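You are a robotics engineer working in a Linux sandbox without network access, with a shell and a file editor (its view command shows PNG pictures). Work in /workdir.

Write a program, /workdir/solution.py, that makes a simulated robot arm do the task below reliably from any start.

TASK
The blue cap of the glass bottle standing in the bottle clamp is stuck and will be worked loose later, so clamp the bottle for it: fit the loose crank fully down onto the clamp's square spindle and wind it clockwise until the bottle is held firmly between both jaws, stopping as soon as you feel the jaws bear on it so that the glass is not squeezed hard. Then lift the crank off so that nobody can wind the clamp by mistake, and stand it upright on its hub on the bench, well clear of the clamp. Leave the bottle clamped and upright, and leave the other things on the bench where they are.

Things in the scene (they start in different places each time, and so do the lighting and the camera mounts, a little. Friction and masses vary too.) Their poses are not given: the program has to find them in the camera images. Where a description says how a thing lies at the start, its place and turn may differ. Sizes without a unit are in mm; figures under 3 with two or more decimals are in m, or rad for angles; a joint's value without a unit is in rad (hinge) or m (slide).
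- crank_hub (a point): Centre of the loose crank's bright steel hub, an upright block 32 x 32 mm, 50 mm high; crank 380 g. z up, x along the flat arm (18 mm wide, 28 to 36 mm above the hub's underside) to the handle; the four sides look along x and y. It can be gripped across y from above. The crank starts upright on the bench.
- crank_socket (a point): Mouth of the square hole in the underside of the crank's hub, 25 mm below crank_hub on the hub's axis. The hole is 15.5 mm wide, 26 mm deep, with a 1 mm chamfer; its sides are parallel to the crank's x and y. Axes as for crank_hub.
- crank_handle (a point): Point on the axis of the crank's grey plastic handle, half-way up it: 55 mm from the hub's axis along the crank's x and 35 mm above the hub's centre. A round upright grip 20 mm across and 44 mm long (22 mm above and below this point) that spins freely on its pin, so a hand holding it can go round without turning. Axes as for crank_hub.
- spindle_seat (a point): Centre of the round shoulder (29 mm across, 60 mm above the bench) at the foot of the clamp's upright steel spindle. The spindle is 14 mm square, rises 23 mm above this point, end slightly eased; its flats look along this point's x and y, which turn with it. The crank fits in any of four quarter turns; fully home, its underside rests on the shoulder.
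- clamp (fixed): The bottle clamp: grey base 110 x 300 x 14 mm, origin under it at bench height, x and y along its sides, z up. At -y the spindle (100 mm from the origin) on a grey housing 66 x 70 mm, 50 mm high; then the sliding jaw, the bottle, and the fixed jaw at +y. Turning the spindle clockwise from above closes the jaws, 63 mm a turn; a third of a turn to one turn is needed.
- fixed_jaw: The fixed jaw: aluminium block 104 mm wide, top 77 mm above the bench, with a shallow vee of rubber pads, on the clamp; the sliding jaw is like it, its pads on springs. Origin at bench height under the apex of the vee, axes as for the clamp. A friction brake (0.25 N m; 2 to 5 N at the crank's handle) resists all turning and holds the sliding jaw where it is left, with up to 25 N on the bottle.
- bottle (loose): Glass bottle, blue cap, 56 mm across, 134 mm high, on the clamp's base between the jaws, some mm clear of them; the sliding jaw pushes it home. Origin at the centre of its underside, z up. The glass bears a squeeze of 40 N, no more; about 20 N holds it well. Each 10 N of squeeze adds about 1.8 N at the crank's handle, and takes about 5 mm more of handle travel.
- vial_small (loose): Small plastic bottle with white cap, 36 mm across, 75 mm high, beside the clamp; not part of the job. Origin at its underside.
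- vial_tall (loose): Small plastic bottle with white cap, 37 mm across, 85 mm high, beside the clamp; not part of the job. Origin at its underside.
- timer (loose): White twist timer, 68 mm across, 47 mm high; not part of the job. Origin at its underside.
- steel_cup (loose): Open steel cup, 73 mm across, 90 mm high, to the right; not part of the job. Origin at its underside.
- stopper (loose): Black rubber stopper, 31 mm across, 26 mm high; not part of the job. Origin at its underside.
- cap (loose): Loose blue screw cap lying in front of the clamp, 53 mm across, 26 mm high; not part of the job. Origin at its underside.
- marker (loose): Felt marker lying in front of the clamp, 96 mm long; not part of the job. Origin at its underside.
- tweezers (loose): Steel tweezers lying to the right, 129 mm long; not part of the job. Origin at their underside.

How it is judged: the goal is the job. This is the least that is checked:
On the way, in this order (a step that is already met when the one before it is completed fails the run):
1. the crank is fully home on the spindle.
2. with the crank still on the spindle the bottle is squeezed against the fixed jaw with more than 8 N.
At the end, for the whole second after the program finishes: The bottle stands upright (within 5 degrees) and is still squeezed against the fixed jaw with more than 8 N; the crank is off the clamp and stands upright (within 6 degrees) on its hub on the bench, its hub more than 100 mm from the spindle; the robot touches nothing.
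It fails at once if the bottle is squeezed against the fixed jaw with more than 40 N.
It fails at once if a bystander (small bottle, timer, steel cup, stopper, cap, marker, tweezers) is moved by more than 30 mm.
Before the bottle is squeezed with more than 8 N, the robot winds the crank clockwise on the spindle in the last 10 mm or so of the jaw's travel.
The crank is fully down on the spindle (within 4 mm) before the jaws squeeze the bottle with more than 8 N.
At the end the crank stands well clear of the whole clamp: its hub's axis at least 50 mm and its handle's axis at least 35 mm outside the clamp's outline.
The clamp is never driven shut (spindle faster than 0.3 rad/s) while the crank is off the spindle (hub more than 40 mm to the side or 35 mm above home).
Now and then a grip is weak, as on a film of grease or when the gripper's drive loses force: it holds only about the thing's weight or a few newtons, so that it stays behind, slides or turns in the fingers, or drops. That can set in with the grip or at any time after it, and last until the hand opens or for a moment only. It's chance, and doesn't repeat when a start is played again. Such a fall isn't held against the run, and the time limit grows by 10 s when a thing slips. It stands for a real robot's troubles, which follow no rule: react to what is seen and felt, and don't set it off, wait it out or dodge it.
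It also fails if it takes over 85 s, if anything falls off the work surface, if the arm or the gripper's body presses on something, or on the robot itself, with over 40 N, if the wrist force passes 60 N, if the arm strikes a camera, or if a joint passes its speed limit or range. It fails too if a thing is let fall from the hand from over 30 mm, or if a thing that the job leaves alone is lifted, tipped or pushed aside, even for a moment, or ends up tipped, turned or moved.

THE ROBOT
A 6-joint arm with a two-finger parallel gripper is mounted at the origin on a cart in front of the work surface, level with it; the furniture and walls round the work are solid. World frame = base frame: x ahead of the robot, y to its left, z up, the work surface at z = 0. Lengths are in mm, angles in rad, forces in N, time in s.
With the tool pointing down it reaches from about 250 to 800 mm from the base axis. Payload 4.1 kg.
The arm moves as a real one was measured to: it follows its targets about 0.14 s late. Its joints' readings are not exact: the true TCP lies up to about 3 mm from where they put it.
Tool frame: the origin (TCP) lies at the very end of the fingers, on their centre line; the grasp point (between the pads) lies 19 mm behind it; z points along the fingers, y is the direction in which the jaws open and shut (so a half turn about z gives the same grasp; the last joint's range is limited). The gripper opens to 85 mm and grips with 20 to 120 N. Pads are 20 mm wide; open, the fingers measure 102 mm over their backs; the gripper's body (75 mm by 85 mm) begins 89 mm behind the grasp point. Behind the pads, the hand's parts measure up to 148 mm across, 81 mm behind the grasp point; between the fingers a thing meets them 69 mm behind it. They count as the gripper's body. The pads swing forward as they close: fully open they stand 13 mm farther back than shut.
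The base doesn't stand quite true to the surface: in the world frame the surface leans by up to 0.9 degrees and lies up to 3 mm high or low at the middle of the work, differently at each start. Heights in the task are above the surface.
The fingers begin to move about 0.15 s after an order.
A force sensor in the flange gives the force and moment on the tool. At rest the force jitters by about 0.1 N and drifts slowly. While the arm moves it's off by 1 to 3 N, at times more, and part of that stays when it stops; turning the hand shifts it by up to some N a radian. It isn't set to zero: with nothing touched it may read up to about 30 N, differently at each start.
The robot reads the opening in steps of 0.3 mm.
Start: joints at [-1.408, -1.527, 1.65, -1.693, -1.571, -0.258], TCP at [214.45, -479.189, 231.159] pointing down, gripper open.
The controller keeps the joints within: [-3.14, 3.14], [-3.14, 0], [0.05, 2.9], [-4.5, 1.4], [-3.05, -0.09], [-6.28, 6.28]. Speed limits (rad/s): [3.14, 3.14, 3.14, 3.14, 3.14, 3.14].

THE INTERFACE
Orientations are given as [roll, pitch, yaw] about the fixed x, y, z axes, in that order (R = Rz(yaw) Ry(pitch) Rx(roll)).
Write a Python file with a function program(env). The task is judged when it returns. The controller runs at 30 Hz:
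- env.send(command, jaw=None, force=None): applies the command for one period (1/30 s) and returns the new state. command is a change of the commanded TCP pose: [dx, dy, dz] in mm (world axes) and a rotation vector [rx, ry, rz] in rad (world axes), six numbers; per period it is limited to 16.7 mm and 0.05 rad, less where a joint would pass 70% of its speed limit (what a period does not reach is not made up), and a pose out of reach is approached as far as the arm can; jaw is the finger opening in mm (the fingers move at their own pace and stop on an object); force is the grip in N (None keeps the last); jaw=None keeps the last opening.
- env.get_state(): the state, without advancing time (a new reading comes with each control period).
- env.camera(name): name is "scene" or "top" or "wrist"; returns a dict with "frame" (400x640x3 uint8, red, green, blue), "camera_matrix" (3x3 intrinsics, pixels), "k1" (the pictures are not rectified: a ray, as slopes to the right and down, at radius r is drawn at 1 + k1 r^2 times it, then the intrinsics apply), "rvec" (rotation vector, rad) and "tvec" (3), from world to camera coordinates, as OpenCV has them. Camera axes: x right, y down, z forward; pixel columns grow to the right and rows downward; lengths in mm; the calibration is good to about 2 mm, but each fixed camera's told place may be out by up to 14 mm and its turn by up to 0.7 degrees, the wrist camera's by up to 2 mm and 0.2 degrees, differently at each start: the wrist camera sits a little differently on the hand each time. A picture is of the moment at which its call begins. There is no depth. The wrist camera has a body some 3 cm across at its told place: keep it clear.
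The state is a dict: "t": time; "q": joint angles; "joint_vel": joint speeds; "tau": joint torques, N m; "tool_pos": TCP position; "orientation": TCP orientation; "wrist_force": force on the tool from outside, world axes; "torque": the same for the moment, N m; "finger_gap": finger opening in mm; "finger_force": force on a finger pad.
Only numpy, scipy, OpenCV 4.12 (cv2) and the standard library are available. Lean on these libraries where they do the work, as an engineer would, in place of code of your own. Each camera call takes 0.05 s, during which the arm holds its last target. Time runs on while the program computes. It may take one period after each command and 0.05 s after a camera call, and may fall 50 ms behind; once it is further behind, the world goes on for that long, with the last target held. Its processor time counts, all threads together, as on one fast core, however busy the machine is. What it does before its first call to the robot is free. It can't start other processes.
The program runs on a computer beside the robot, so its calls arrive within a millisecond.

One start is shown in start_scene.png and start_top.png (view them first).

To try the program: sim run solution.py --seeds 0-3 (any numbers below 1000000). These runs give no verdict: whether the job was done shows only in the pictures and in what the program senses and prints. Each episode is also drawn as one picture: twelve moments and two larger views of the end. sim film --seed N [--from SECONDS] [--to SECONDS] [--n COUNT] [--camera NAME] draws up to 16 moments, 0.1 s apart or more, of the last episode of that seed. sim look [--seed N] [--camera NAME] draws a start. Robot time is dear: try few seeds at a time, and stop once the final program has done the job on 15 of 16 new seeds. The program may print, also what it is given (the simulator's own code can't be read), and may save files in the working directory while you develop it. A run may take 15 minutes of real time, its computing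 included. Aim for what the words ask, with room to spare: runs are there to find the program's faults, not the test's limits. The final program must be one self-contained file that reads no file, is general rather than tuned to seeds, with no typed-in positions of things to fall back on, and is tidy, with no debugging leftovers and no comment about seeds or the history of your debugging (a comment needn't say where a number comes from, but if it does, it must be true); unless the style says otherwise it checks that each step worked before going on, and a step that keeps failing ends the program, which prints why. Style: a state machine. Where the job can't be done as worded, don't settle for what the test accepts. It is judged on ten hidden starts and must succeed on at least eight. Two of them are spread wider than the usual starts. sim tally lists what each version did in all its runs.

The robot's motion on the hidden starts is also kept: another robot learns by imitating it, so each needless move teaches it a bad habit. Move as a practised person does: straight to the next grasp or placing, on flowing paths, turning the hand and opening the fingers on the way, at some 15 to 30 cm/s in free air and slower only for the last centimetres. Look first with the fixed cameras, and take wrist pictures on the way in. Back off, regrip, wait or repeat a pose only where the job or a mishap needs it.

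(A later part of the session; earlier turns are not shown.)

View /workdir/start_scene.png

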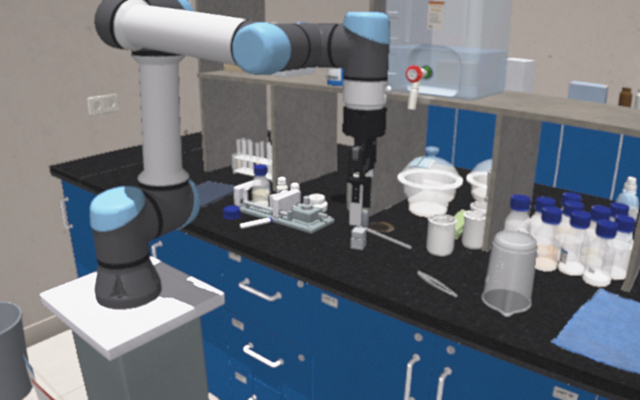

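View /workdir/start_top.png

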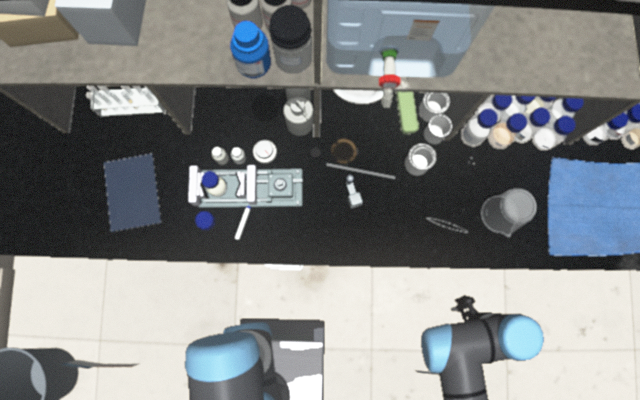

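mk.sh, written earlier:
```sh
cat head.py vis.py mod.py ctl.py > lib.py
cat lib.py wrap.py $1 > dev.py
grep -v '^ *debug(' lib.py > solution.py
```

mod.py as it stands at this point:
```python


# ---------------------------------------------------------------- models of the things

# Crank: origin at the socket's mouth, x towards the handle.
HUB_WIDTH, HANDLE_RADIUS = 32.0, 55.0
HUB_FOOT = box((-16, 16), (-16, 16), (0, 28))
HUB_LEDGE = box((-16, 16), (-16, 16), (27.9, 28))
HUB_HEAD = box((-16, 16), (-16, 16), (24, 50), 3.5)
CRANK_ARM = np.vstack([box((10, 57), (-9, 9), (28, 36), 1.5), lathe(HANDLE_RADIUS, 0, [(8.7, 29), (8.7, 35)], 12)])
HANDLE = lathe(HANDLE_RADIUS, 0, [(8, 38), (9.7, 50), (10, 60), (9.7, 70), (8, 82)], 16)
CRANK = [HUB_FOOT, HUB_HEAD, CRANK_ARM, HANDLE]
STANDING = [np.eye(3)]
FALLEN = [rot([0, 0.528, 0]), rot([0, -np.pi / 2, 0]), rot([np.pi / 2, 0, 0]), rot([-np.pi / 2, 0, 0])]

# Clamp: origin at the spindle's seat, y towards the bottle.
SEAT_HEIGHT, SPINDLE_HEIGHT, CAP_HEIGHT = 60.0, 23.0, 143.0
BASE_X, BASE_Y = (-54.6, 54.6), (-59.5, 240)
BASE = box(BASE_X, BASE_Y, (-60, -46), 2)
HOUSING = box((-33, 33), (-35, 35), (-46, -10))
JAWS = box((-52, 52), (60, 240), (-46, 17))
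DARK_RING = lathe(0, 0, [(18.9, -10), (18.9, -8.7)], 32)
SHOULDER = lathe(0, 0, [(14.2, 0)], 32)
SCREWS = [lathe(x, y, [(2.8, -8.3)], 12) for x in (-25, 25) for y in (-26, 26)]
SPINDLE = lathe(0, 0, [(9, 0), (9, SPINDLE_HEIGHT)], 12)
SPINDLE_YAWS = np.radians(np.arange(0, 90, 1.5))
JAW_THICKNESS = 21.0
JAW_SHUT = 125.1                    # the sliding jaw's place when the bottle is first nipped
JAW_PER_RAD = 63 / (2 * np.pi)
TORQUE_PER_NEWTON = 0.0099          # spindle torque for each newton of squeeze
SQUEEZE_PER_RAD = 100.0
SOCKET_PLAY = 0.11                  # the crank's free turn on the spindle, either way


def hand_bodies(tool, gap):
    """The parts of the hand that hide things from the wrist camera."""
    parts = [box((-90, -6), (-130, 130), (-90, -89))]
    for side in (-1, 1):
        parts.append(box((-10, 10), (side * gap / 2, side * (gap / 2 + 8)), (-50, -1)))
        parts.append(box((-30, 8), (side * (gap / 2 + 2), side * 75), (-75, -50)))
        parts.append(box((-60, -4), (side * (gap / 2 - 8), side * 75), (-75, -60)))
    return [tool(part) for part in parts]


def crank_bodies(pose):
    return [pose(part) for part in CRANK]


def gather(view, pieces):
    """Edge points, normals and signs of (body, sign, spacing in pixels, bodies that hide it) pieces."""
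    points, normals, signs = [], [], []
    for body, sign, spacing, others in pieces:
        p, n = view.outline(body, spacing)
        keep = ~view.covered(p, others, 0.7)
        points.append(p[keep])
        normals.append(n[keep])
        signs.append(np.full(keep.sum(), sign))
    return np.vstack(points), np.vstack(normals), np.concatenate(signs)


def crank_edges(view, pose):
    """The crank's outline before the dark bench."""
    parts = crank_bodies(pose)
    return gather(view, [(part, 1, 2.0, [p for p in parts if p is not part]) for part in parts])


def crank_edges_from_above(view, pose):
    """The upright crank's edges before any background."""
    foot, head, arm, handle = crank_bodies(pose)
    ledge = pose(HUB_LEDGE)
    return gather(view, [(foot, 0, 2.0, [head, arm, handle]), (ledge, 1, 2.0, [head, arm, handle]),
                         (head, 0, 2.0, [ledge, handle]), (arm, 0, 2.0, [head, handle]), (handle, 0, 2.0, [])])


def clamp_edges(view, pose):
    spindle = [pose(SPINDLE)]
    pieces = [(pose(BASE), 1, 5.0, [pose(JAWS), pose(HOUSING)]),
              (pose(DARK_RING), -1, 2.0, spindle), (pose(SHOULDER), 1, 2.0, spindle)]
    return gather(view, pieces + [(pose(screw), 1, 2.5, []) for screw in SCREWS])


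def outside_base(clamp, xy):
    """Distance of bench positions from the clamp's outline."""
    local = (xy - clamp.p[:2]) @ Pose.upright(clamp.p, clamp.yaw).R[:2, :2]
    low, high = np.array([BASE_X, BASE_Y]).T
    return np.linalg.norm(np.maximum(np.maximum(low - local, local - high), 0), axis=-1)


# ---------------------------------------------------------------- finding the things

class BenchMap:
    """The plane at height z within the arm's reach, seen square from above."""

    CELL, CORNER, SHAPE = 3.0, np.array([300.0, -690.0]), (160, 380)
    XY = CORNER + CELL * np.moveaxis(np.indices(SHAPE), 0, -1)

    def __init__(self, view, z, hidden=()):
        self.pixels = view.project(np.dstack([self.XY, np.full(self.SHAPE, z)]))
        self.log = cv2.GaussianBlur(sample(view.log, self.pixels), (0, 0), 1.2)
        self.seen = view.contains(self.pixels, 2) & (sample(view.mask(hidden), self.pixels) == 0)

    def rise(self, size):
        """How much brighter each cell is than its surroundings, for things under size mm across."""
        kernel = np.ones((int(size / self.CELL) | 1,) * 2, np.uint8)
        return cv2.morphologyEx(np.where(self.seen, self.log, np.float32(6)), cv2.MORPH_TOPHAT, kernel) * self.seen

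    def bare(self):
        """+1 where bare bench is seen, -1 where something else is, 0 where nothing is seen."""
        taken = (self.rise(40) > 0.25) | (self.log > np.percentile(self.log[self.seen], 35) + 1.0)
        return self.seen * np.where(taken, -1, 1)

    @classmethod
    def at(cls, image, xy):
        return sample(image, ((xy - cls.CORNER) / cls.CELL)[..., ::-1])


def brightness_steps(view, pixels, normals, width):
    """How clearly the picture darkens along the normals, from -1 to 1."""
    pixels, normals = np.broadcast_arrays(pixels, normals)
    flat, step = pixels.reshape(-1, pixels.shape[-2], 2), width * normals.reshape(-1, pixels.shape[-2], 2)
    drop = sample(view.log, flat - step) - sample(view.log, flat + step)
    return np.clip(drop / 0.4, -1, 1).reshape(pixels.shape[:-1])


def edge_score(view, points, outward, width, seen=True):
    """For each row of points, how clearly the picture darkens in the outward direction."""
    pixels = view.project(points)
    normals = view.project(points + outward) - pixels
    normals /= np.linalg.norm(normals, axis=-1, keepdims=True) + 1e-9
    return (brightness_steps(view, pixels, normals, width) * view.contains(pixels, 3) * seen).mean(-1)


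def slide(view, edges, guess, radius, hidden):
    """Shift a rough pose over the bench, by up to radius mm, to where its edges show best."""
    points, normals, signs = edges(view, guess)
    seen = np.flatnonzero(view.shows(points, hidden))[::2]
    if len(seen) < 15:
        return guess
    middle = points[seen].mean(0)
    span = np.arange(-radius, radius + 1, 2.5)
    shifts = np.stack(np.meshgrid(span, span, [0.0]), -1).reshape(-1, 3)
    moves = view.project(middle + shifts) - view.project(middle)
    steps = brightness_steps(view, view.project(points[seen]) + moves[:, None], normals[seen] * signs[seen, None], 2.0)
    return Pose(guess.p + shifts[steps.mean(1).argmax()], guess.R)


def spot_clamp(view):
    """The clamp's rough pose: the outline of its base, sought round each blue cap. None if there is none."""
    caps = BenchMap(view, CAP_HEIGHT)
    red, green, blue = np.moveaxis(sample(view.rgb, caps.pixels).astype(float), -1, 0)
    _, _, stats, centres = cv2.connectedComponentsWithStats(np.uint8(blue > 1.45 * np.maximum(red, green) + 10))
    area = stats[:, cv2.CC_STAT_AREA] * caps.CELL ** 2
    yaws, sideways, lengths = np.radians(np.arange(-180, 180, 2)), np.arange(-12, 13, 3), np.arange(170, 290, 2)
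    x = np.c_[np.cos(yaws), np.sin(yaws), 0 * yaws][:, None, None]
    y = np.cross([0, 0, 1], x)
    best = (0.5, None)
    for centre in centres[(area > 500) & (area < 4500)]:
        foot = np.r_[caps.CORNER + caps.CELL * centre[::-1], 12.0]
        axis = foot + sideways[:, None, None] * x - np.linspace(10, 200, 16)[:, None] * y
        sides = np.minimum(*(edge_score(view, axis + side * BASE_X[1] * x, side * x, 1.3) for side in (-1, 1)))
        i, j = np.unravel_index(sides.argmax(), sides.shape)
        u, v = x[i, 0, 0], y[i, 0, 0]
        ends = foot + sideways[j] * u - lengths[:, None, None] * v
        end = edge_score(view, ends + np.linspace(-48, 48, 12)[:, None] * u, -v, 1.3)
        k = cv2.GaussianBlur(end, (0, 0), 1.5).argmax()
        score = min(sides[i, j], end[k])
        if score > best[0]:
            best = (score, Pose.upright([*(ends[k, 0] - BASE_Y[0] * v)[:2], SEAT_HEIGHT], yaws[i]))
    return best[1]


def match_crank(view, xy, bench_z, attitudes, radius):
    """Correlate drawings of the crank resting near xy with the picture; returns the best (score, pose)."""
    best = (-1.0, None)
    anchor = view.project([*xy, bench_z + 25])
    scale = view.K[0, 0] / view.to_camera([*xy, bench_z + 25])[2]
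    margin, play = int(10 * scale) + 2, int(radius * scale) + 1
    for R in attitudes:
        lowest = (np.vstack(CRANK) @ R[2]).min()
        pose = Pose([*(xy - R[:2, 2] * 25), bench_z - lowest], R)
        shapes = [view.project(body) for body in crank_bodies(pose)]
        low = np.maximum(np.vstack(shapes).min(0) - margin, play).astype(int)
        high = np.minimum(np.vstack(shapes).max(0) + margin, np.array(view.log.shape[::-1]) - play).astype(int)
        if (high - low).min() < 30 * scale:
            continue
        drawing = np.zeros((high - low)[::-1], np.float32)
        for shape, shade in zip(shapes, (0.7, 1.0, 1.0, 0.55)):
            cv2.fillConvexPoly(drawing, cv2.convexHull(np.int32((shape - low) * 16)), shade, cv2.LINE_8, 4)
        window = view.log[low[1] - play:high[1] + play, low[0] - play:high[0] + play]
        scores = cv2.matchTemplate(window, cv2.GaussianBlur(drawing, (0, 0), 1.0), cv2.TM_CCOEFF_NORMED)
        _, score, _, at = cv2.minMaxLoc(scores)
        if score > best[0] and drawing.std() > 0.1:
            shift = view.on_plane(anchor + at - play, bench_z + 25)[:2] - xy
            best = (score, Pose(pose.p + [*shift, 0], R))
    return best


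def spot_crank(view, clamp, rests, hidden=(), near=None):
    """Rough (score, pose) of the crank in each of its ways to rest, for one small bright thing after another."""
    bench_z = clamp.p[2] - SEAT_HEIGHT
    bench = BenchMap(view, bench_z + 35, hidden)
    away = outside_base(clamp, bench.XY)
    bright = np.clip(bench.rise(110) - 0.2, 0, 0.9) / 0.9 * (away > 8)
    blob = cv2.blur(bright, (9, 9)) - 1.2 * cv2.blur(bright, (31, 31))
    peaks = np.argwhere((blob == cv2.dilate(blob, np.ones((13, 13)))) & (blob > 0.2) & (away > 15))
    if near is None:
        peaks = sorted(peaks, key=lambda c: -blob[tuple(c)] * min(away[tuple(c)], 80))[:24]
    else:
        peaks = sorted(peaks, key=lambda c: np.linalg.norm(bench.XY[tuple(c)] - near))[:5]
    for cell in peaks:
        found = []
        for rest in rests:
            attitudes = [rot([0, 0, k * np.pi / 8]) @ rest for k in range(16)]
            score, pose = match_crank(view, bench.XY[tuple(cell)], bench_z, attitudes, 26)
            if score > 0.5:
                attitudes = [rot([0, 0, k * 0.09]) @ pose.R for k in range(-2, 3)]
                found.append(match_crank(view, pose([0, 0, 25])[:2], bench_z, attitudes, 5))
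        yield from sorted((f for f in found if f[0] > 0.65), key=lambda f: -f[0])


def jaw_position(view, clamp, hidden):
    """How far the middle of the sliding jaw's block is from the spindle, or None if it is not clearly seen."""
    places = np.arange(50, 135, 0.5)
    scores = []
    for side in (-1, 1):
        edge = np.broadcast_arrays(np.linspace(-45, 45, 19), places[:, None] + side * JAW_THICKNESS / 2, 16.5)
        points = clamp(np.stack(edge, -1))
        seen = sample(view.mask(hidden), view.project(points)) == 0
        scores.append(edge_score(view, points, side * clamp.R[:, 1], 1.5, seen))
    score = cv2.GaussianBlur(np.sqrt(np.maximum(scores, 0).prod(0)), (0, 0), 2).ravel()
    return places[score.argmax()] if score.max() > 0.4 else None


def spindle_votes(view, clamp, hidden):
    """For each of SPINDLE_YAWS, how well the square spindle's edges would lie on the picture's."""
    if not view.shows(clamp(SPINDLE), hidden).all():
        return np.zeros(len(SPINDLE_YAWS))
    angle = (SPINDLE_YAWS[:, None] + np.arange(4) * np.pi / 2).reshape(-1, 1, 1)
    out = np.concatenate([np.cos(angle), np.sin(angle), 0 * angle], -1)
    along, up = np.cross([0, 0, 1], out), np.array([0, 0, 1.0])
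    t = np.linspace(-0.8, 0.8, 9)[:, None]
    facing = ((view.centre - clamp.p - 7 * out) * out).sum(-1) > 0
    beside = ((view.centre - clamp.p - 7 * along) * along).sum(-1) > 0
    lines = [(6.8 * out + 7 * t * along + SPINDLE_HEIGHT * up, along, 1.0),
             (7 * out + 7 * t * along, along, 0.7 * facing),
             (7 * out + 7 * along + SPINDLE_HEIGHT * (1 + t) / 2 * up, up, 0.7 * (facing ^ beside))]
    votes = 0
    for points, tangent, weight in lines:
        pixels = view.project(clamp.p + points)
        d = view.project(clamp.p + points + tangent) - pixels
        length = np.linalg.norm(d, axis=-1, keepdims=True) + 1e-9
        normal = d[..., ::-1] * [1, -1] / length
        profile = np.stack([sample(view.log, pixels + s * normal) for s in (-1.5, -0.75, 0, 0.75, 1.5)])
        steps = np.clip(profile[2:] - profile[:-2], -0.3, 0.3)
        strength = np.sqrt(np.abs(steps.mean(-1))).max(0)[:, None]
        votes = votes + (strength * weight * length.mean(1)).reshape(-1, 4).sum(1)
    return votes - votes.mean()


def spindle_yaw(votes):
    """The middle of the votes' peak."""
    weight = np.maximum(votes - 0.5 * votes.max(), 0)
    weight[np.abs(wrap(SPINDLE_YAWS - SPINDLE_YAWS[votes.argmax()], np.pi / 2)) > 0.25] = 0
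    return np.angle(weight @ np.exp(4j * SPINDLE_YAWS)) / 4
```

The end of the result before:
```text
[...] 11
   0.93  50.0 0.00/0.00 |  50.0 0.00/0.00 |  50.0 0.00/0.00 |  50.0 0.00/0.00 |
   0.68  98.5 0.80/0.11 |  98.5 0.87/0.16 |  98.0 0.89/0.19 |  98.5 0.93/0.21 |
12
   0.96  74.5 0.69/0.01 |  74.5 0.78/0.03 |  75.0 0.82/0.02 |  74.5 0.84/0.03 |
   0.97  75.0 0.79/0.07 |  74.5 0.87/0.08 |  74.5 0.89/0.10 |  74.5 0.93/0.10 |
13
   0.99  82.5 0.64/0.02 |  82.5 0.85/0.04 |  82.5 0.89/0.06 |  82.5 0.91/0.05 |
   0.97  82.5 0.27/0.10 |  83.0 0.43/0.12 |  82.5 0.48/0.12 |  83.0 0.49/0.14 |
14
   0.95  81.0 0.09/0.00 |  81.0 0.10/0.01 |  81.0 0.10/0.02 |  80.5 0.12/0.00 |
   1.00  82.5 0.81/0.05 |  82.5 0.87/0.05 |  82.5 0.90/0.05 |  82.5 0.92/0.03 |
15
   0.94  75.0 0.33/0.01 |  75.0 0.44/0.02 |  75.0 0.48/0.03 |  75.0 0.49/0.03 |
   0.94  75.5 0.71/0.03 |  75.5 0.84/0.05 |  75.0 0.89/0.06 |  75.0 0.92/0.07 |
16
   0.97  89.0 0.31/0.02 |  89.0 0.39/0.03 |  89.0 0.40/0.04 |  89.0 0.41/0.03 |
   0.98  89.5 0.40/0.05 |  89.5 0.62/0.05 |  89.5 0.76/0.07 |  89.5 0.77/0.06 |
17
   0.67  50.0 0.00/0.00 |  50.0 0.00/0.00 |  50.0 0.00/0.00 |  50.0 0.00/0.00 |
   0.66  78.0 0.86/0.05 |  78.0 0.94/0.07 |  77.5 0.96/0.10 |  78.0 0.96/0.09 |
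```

```bash
cd /workdir; python3 - <<'E'
s=open('mod.py').read()
s=s.replace('''def brightness_steps(view, pixels, normals, width):
    """How clearly the picture darkens along the normals, from -1 to 1."""''','''def brightness_steps(view, pixels, normals, width, full=0.4):
    """How clearly the picture darkens along the normals, from -1 to 1; a drop of full in log brightness counts 1."""''').replace("drop / 0.4","drop / full").replace("def edge_score(view, points, outward, width, seen=True):","def edge_score(view, points, outward, width, seen=True, full=0.4):").replace("normals, width) * view.contains","normals, width, full) * view.contains").replace("1.5, seen))","2.0, seen, 0.2))")
open('mod.py','w').write(s)
E
cat > fault.py <<'E'

import functools
_cur={'n':None,'t':0,'count':Counter()}
def _hook(name):
    f=getattr(Job,name)
    @functools.wraps(f)
    def g(self):
        _cur['n']=name; _cur['t']=self.arm.t; _cur['job']=self; return f(self)
    setattr(Job,name,g)
for _n in 'look approach grip carry fit_crank wind regrip lift_off set_down let_go search stand_up'.split(): _hook(_n)
_act={}
def _FAULT(e,jaw,force):
    t=e.e.get_state()['t']
    if _act:
        if t>_act['end'] or (jaw and jaw>1): _act.clear()
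        else: return (36.0,force) if _act['kind']=='open' else (jaw,20)
    if _PLAN:
        name,cond,kind,dur=_PLAN[0]
        if _cur['n']==name and cond(t-_cur['t'],_cur['job']):
            _PLAN.pop(0); _act.update(kind=kind,end=t+dur); print('   >>> FAULT',name,kind,round(t,2),_cur['job'].arm.p.round())
    return jaw,force
_off=lambda j: np.linalg.norm(j.arm.p[:2]-j.clamp.p[:2])
E
cat fault.py > fa.py; echo "_PLAN=[('carry',lambda t,j:t>0.55,'open',0.4),('set_down',lambda t,j:j.clamped and _off(j)>85,'open',0.4)]" >> fa.py
sh mk.sh fa.py; sim run dev.py --seeds 11-13 | tee o.txt | grep -v '# *\(crank\|clamp\|held\)'
```

```text
seed 11: ran (42.23 s, 2.9 s of it while the program computed)
  peaks (forces smoothed over 0.04 s; joint_speed as a share of its limit): {'wrist_N': 15.66, 'joint_speed': 0.69}
  printed:
      0.0 s  look
      0.0 s  approach
      2.7 s  grip
      3.1 s  carry
       >>> FAULT carry open 3.65 [ 476. -121.  100.]
          #    spindle 0.0 0.0 None
      4.0 s  the grip is weak
      4.0 s  set_down
          # spot [540.0, -168.0, -1.759]
      4.4 s  the crank slipped out of the fingers
      4.4 s  search
          # search 0.761 [484.437, -97.519, -5.654] [0.005, -0.007, 1.0] 0.93
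      5.3 s  approach
          #    spindle 10.812 0.546 None
          #    spindle 9.755 0.54 None
      6.9 s  grip
      7.2 s  carry
          #    spindle 0.0 0.0 None
          #    spindle 9.535 0.496 None
          #    spindle 0.0 0.0 77.5
      8.7 s  fit_crank
          # contact 10.275 -0.152 [0.209, -0.859, 8.897, -0.012]
     10.3 s  wind
     16.4 s  squeeze felt: 19 N after 0.81 turns
          # wound 5.107 4.857 4.959 [0.256, -0.009, 0.003] [np.float64(77.5)]
     16.7 s  lift_off
     17.2 s  set_down
          # spot [573.0, -168.0, -2.502]
       >>> FAULT set_down open 17.64 [566. -97. 101.]
          # down [-0.177, 1.318, 31.756]
     18.5 s  let_go
     19.5 s  the crank is not standing where it was left
     19.5 s  search
          # search 0.941 [543.052, -189.529, 12.788] [-0.014, -0.999, 0.033] 0.933
     20.1 s  stand_up
     23.3 s  no firm grip on the fallen crank's handle
     23.3 s  search
          # search 0.915 [542.035, -188.053, 14.868] [-0.018, -1.0, -0.007] 1.0
     24.8 s  stand_up
     27.8 s  no firm grip on the fallen crank's handle
     27.8 s  search
          # search 0.907 [541.695, -187.847, 15.785] [-0.016, -1.0, 0.004] 0.993
     29.2 s  stand_up
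     32.0 s  no firm grip on the fallen crank's handle
     32.0 s  search
          # search 0.903 [541.794, -187.582, 15.708] [-0.019, -1.0, -0.003] 0.993
     33.5 s  stand_up
     36.5 s  no firm grip on the fallen crank's handle
     36.5 s  search
          # search 0.908 [541.719, -187.228, 15.721] [-0.02, -1.0, -0.002] 0.986
     37.9 s  stand_up
     40.9 s  no firm grip on the fallen crank's handle
    giving up: 'search' keeps failing: no firm grip on the fallen crank's handle
    log d/run20_7475.pkl
seed 12: ran (37.5 s, 5.85 s of it while the program computed)
  peaks (forces smoothed over 0.04 s; joint_speed as a share of its limit): {'wrist_N': 9.78, 'joint_speed': 0.61}
  printed:
      0.0 s  look
      0.0 s  approach
          #    spindle 0.0 0.0 None
      2.8 s  grip
      3.1 s  carry
       >>> FAULT carry open 3.72 [ 563. -246.   85.]
      4.0 s  the grip is weak
      4.0 s  set_down
          # spot [519.0, -141.0, 0.959]
          # down [-0.789, 1.67, 34.649]
      4.5 s  let_go
      5.0 s  the crank is not standing where it was left
      5.0 s  search
          # search 0.782 [631.966, 82.08, 16.333] [0.996, 0.062, 0.065] 0.362
          # search 0.671 [634.364, 34.173, 8.597] [-0.444, 0.037, 0.895] 0.187
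          # search 0.78 [631.682, 81.917, 15.929] [0.996, 0.067, 0.064] 0.354
          # search 0.696 [623.975, 69.253, 10.612] [-0.507, -0.048, 0.861] 0.309
          # search 0.688 [630.737, 67.399, 1.549] [-0.056, -0.092, 0.994] 0.312
          # search 0.673 [618.676, 67.751, 19.108] [-0.029, -0.999, -0.027] 0.197
          # search 0.947 [545.786, -211.433, 15.654] [-0.033, -0.991, 0.13] 0.926
     11.6 s  stand_up
     14.4 s  no firm grip on the fallen crank's handle
     14.4 s  search
          # search 0.894 [545.345, -209.928, 21.518] [-0.013, -1.0, -0.007] 0.971
     15.8 s  stand_up
     19.0 s  no firm grip on the fallen crank's handle
     19.0 s  search
          # search 0.896 [545.519, -208.789, 21.638] [-0.01, -1.0, -0.016] 0.971
     20.5 s  stand_up
     23.5 s  no firm grip on the fallen crank's handle
     23.5 s  search
          # search 0.896 [545.641, -207.692, 21.797] [-0.01, -1.0, -0.019] 0.971
     24.9 s  stand_up
     27.8 s  no firm grip on the fallen crank's handle
     27.8 s  search
          # search 0.896 [545.83, -206.613, 21.902] [-0.013, -1.0, -0.017] 0.971
     29.2 s  stand_up
     32.0 s  no firm grip on the fallen crank's handle
     32.0 s  search
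          # search 0.897 [545.962, -205.525, 21.793] [-0.009, -1.0, -0.017] 0.971
     33.4 s  stand_up
     36.2 s  no firm grip on the fallen crank's handle
    giving up: 'search' keeps failing: no firm grip on the fallen crank's handle
    log d/run19_3973.pkl
seed 13: ran (35.72 s, 5.23 s of it while the program computed)
  peaks (forces smoothed over 0.04 s; joint_speed as a share of its limit): {'wrist_N': 12.34, 'joint_speed': 0.63}
  printed:
      0.0 s  look
      0.0 s  approach
      3.3 s  grip
      3.6 s  carry
       >>> FAULT carry open 4.22 [ 558. -173.   90.]
      4.5 s  the grip is weak
      4.5 s  set_down
          # spot [540.0, -108.0, 0.0]
      5.0 s  the crank slipped out of the fingers
      5.0 s  search
          # search 0.819 [505.498, -199.878, 15.827] [0.999, -0.033, -0.0] 0.412
          # search 0.791 [512.14, -183.992, 1.432] [-0.016, 0.002, 1.0] 0.25
          # search 0.752 [507.954, -190.404, 6.346] [-0.487, -0.009, 0.874] 0.175
          # search 0.711 [505.867, -200.473, 15.059] [-0.042, -0.999, 0.013] 0.412
          # search 0.666 [527.267, -156.464, 15.601] [-0.024, 1.0, 0.006] 0.4
          # search 0.766 [690.23, 77.32, 15.164] [0.999, 0.029, 0.026] 0.264
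          # search 0.697 [673.046, 64.865, 12.454] [-0.479, -0.045, 0.877] 0.222
          # search 0.655 [690.959, 47.398, -3.104] [0.129, 0.07, 0.989] 0.368
          # search 0.876 [512.761, -182.105, 0.737] [-0.031, 0.008, 0.999] 0.238
          # search 0.871 [503.174, -201.582, 15.864] [0.999, -0.028, 0.023] 0.438
          # search 0.856 [525.824, -158.377, 17.185] [-0.011, 1.0, 0.001] 0.775
          # search 0.837 [521.591, -165.885, 8.224] [-0.514, -0.017, 0.857] 0.45
          # search 0.747 [525.582, -158.684, 16.376] [0.018, -1.0, -0.007] 0.404
          # search 0.745 [662.887, 22.392, 14.583] [-0.034, -0.999, -0.015] 0.194
          # search 0.699 [664.022, 49.125, 8.772] [-0.519, 0.006, 0.855] 0.262
          # search 0.695 [660.764, 63.689, 14.562] [-0.006, 0.999, -0.052] 0.241
          # search 0.679 [650.39, 55.345, 15.961] [0.999, 0.037, -0.029] 0.19
          # search 0.659 [666.992, 43.681, 0.255] [0.062, -0.053, 0.997] 0.226
          # search 0.747 [662.03, 23.312, 15.146] [-0.056, -0.998, -0.026] 0.196
          # search 0.717 [665.999, 63.717, 15.715] [-0.014, 1.0, 0.026] 0.157
          # search 0.697 [664.32, 48.925, 8.913] [-0.507, 0.022, 0.861] 0.25
          # search 0.673 [650.263, 55.288, 16.036] [0.999, 0.038, -0.024] 0.2
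          # search 0.651 [667.29, 44.054, 0.099] [0.061, -0.043, 0.997] 0.205
          # search 0.716 [662.377, 64.737, 14.37] [0.001, 0.999, -0.035] 0.188
          # search 0.715 [665.835, 20.34, 14.918] [-0.022, -1.0, -0.021] 0.187
          # search 0.698 [664.101, 47.988, 8.962] [-0.507, -0.001, 0.862] 0.262
          # search 0.684 [650.445, 55.264, 15.761] [0.999, 0.024, -0.029] 0.178
          # search 0.661 [667.166, 43.656, 0.295] [0.066, -0.05, 0.997] 0.22
      8.8 s  stand_up
     12.5 s  no firm grip on the fallen crank's handle
     12.5 s  search
          # search 0.943 [526.778, -157.802, 17.613] [-0.002, 0.999, 0.032] 0.936
     14.0 s  stand_up
     16.8 s  no firm grip on the fallen crank's handle
     16.8 s  search
          # search 0.943 [526.642, -157.32, 16.521] [-0.009, 1.0, 0.027] 0.936
     18.3 s  stand_up
     21.1 s  no firm grip on the fallen crank's handle
     21.1 s  search
          # search 0.94 [527.037, -157.035, 17.332] [-0.004, 1.0, 0.017] 0.947
     22.5 s  stand_up
     25.6 s  no firm grip on the fallen crank's handle
     25.6 s  search
          # search 0.935 [526.958, -156.749, 16.647] [-0.009, 1.0, 0.026] 0.942
     27.1 s  stand_up
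     30.0 s  no firm grip on the fallen crank's handle
     30.0 s  search
          # search 0.936 [527.258, -156.411, 16.813] [-0.003, 1.0, 0.017] 0.947
     31.5 s  stand_up
     34.4 s  no firm grip on the fallen crank's handle
    giving up: 'search' keeps failing: no firm grip on the fallen crank's handle
    log d/run18_7737.pkl
seed 11 drawn, picture: /workdir/pics/film_27_11.png
seed 12 drawn, picture: /workdir/pics/film_27_12.png
seed 13 drawn, picture: /workdir/pics/film_27_13.png
3 run
```

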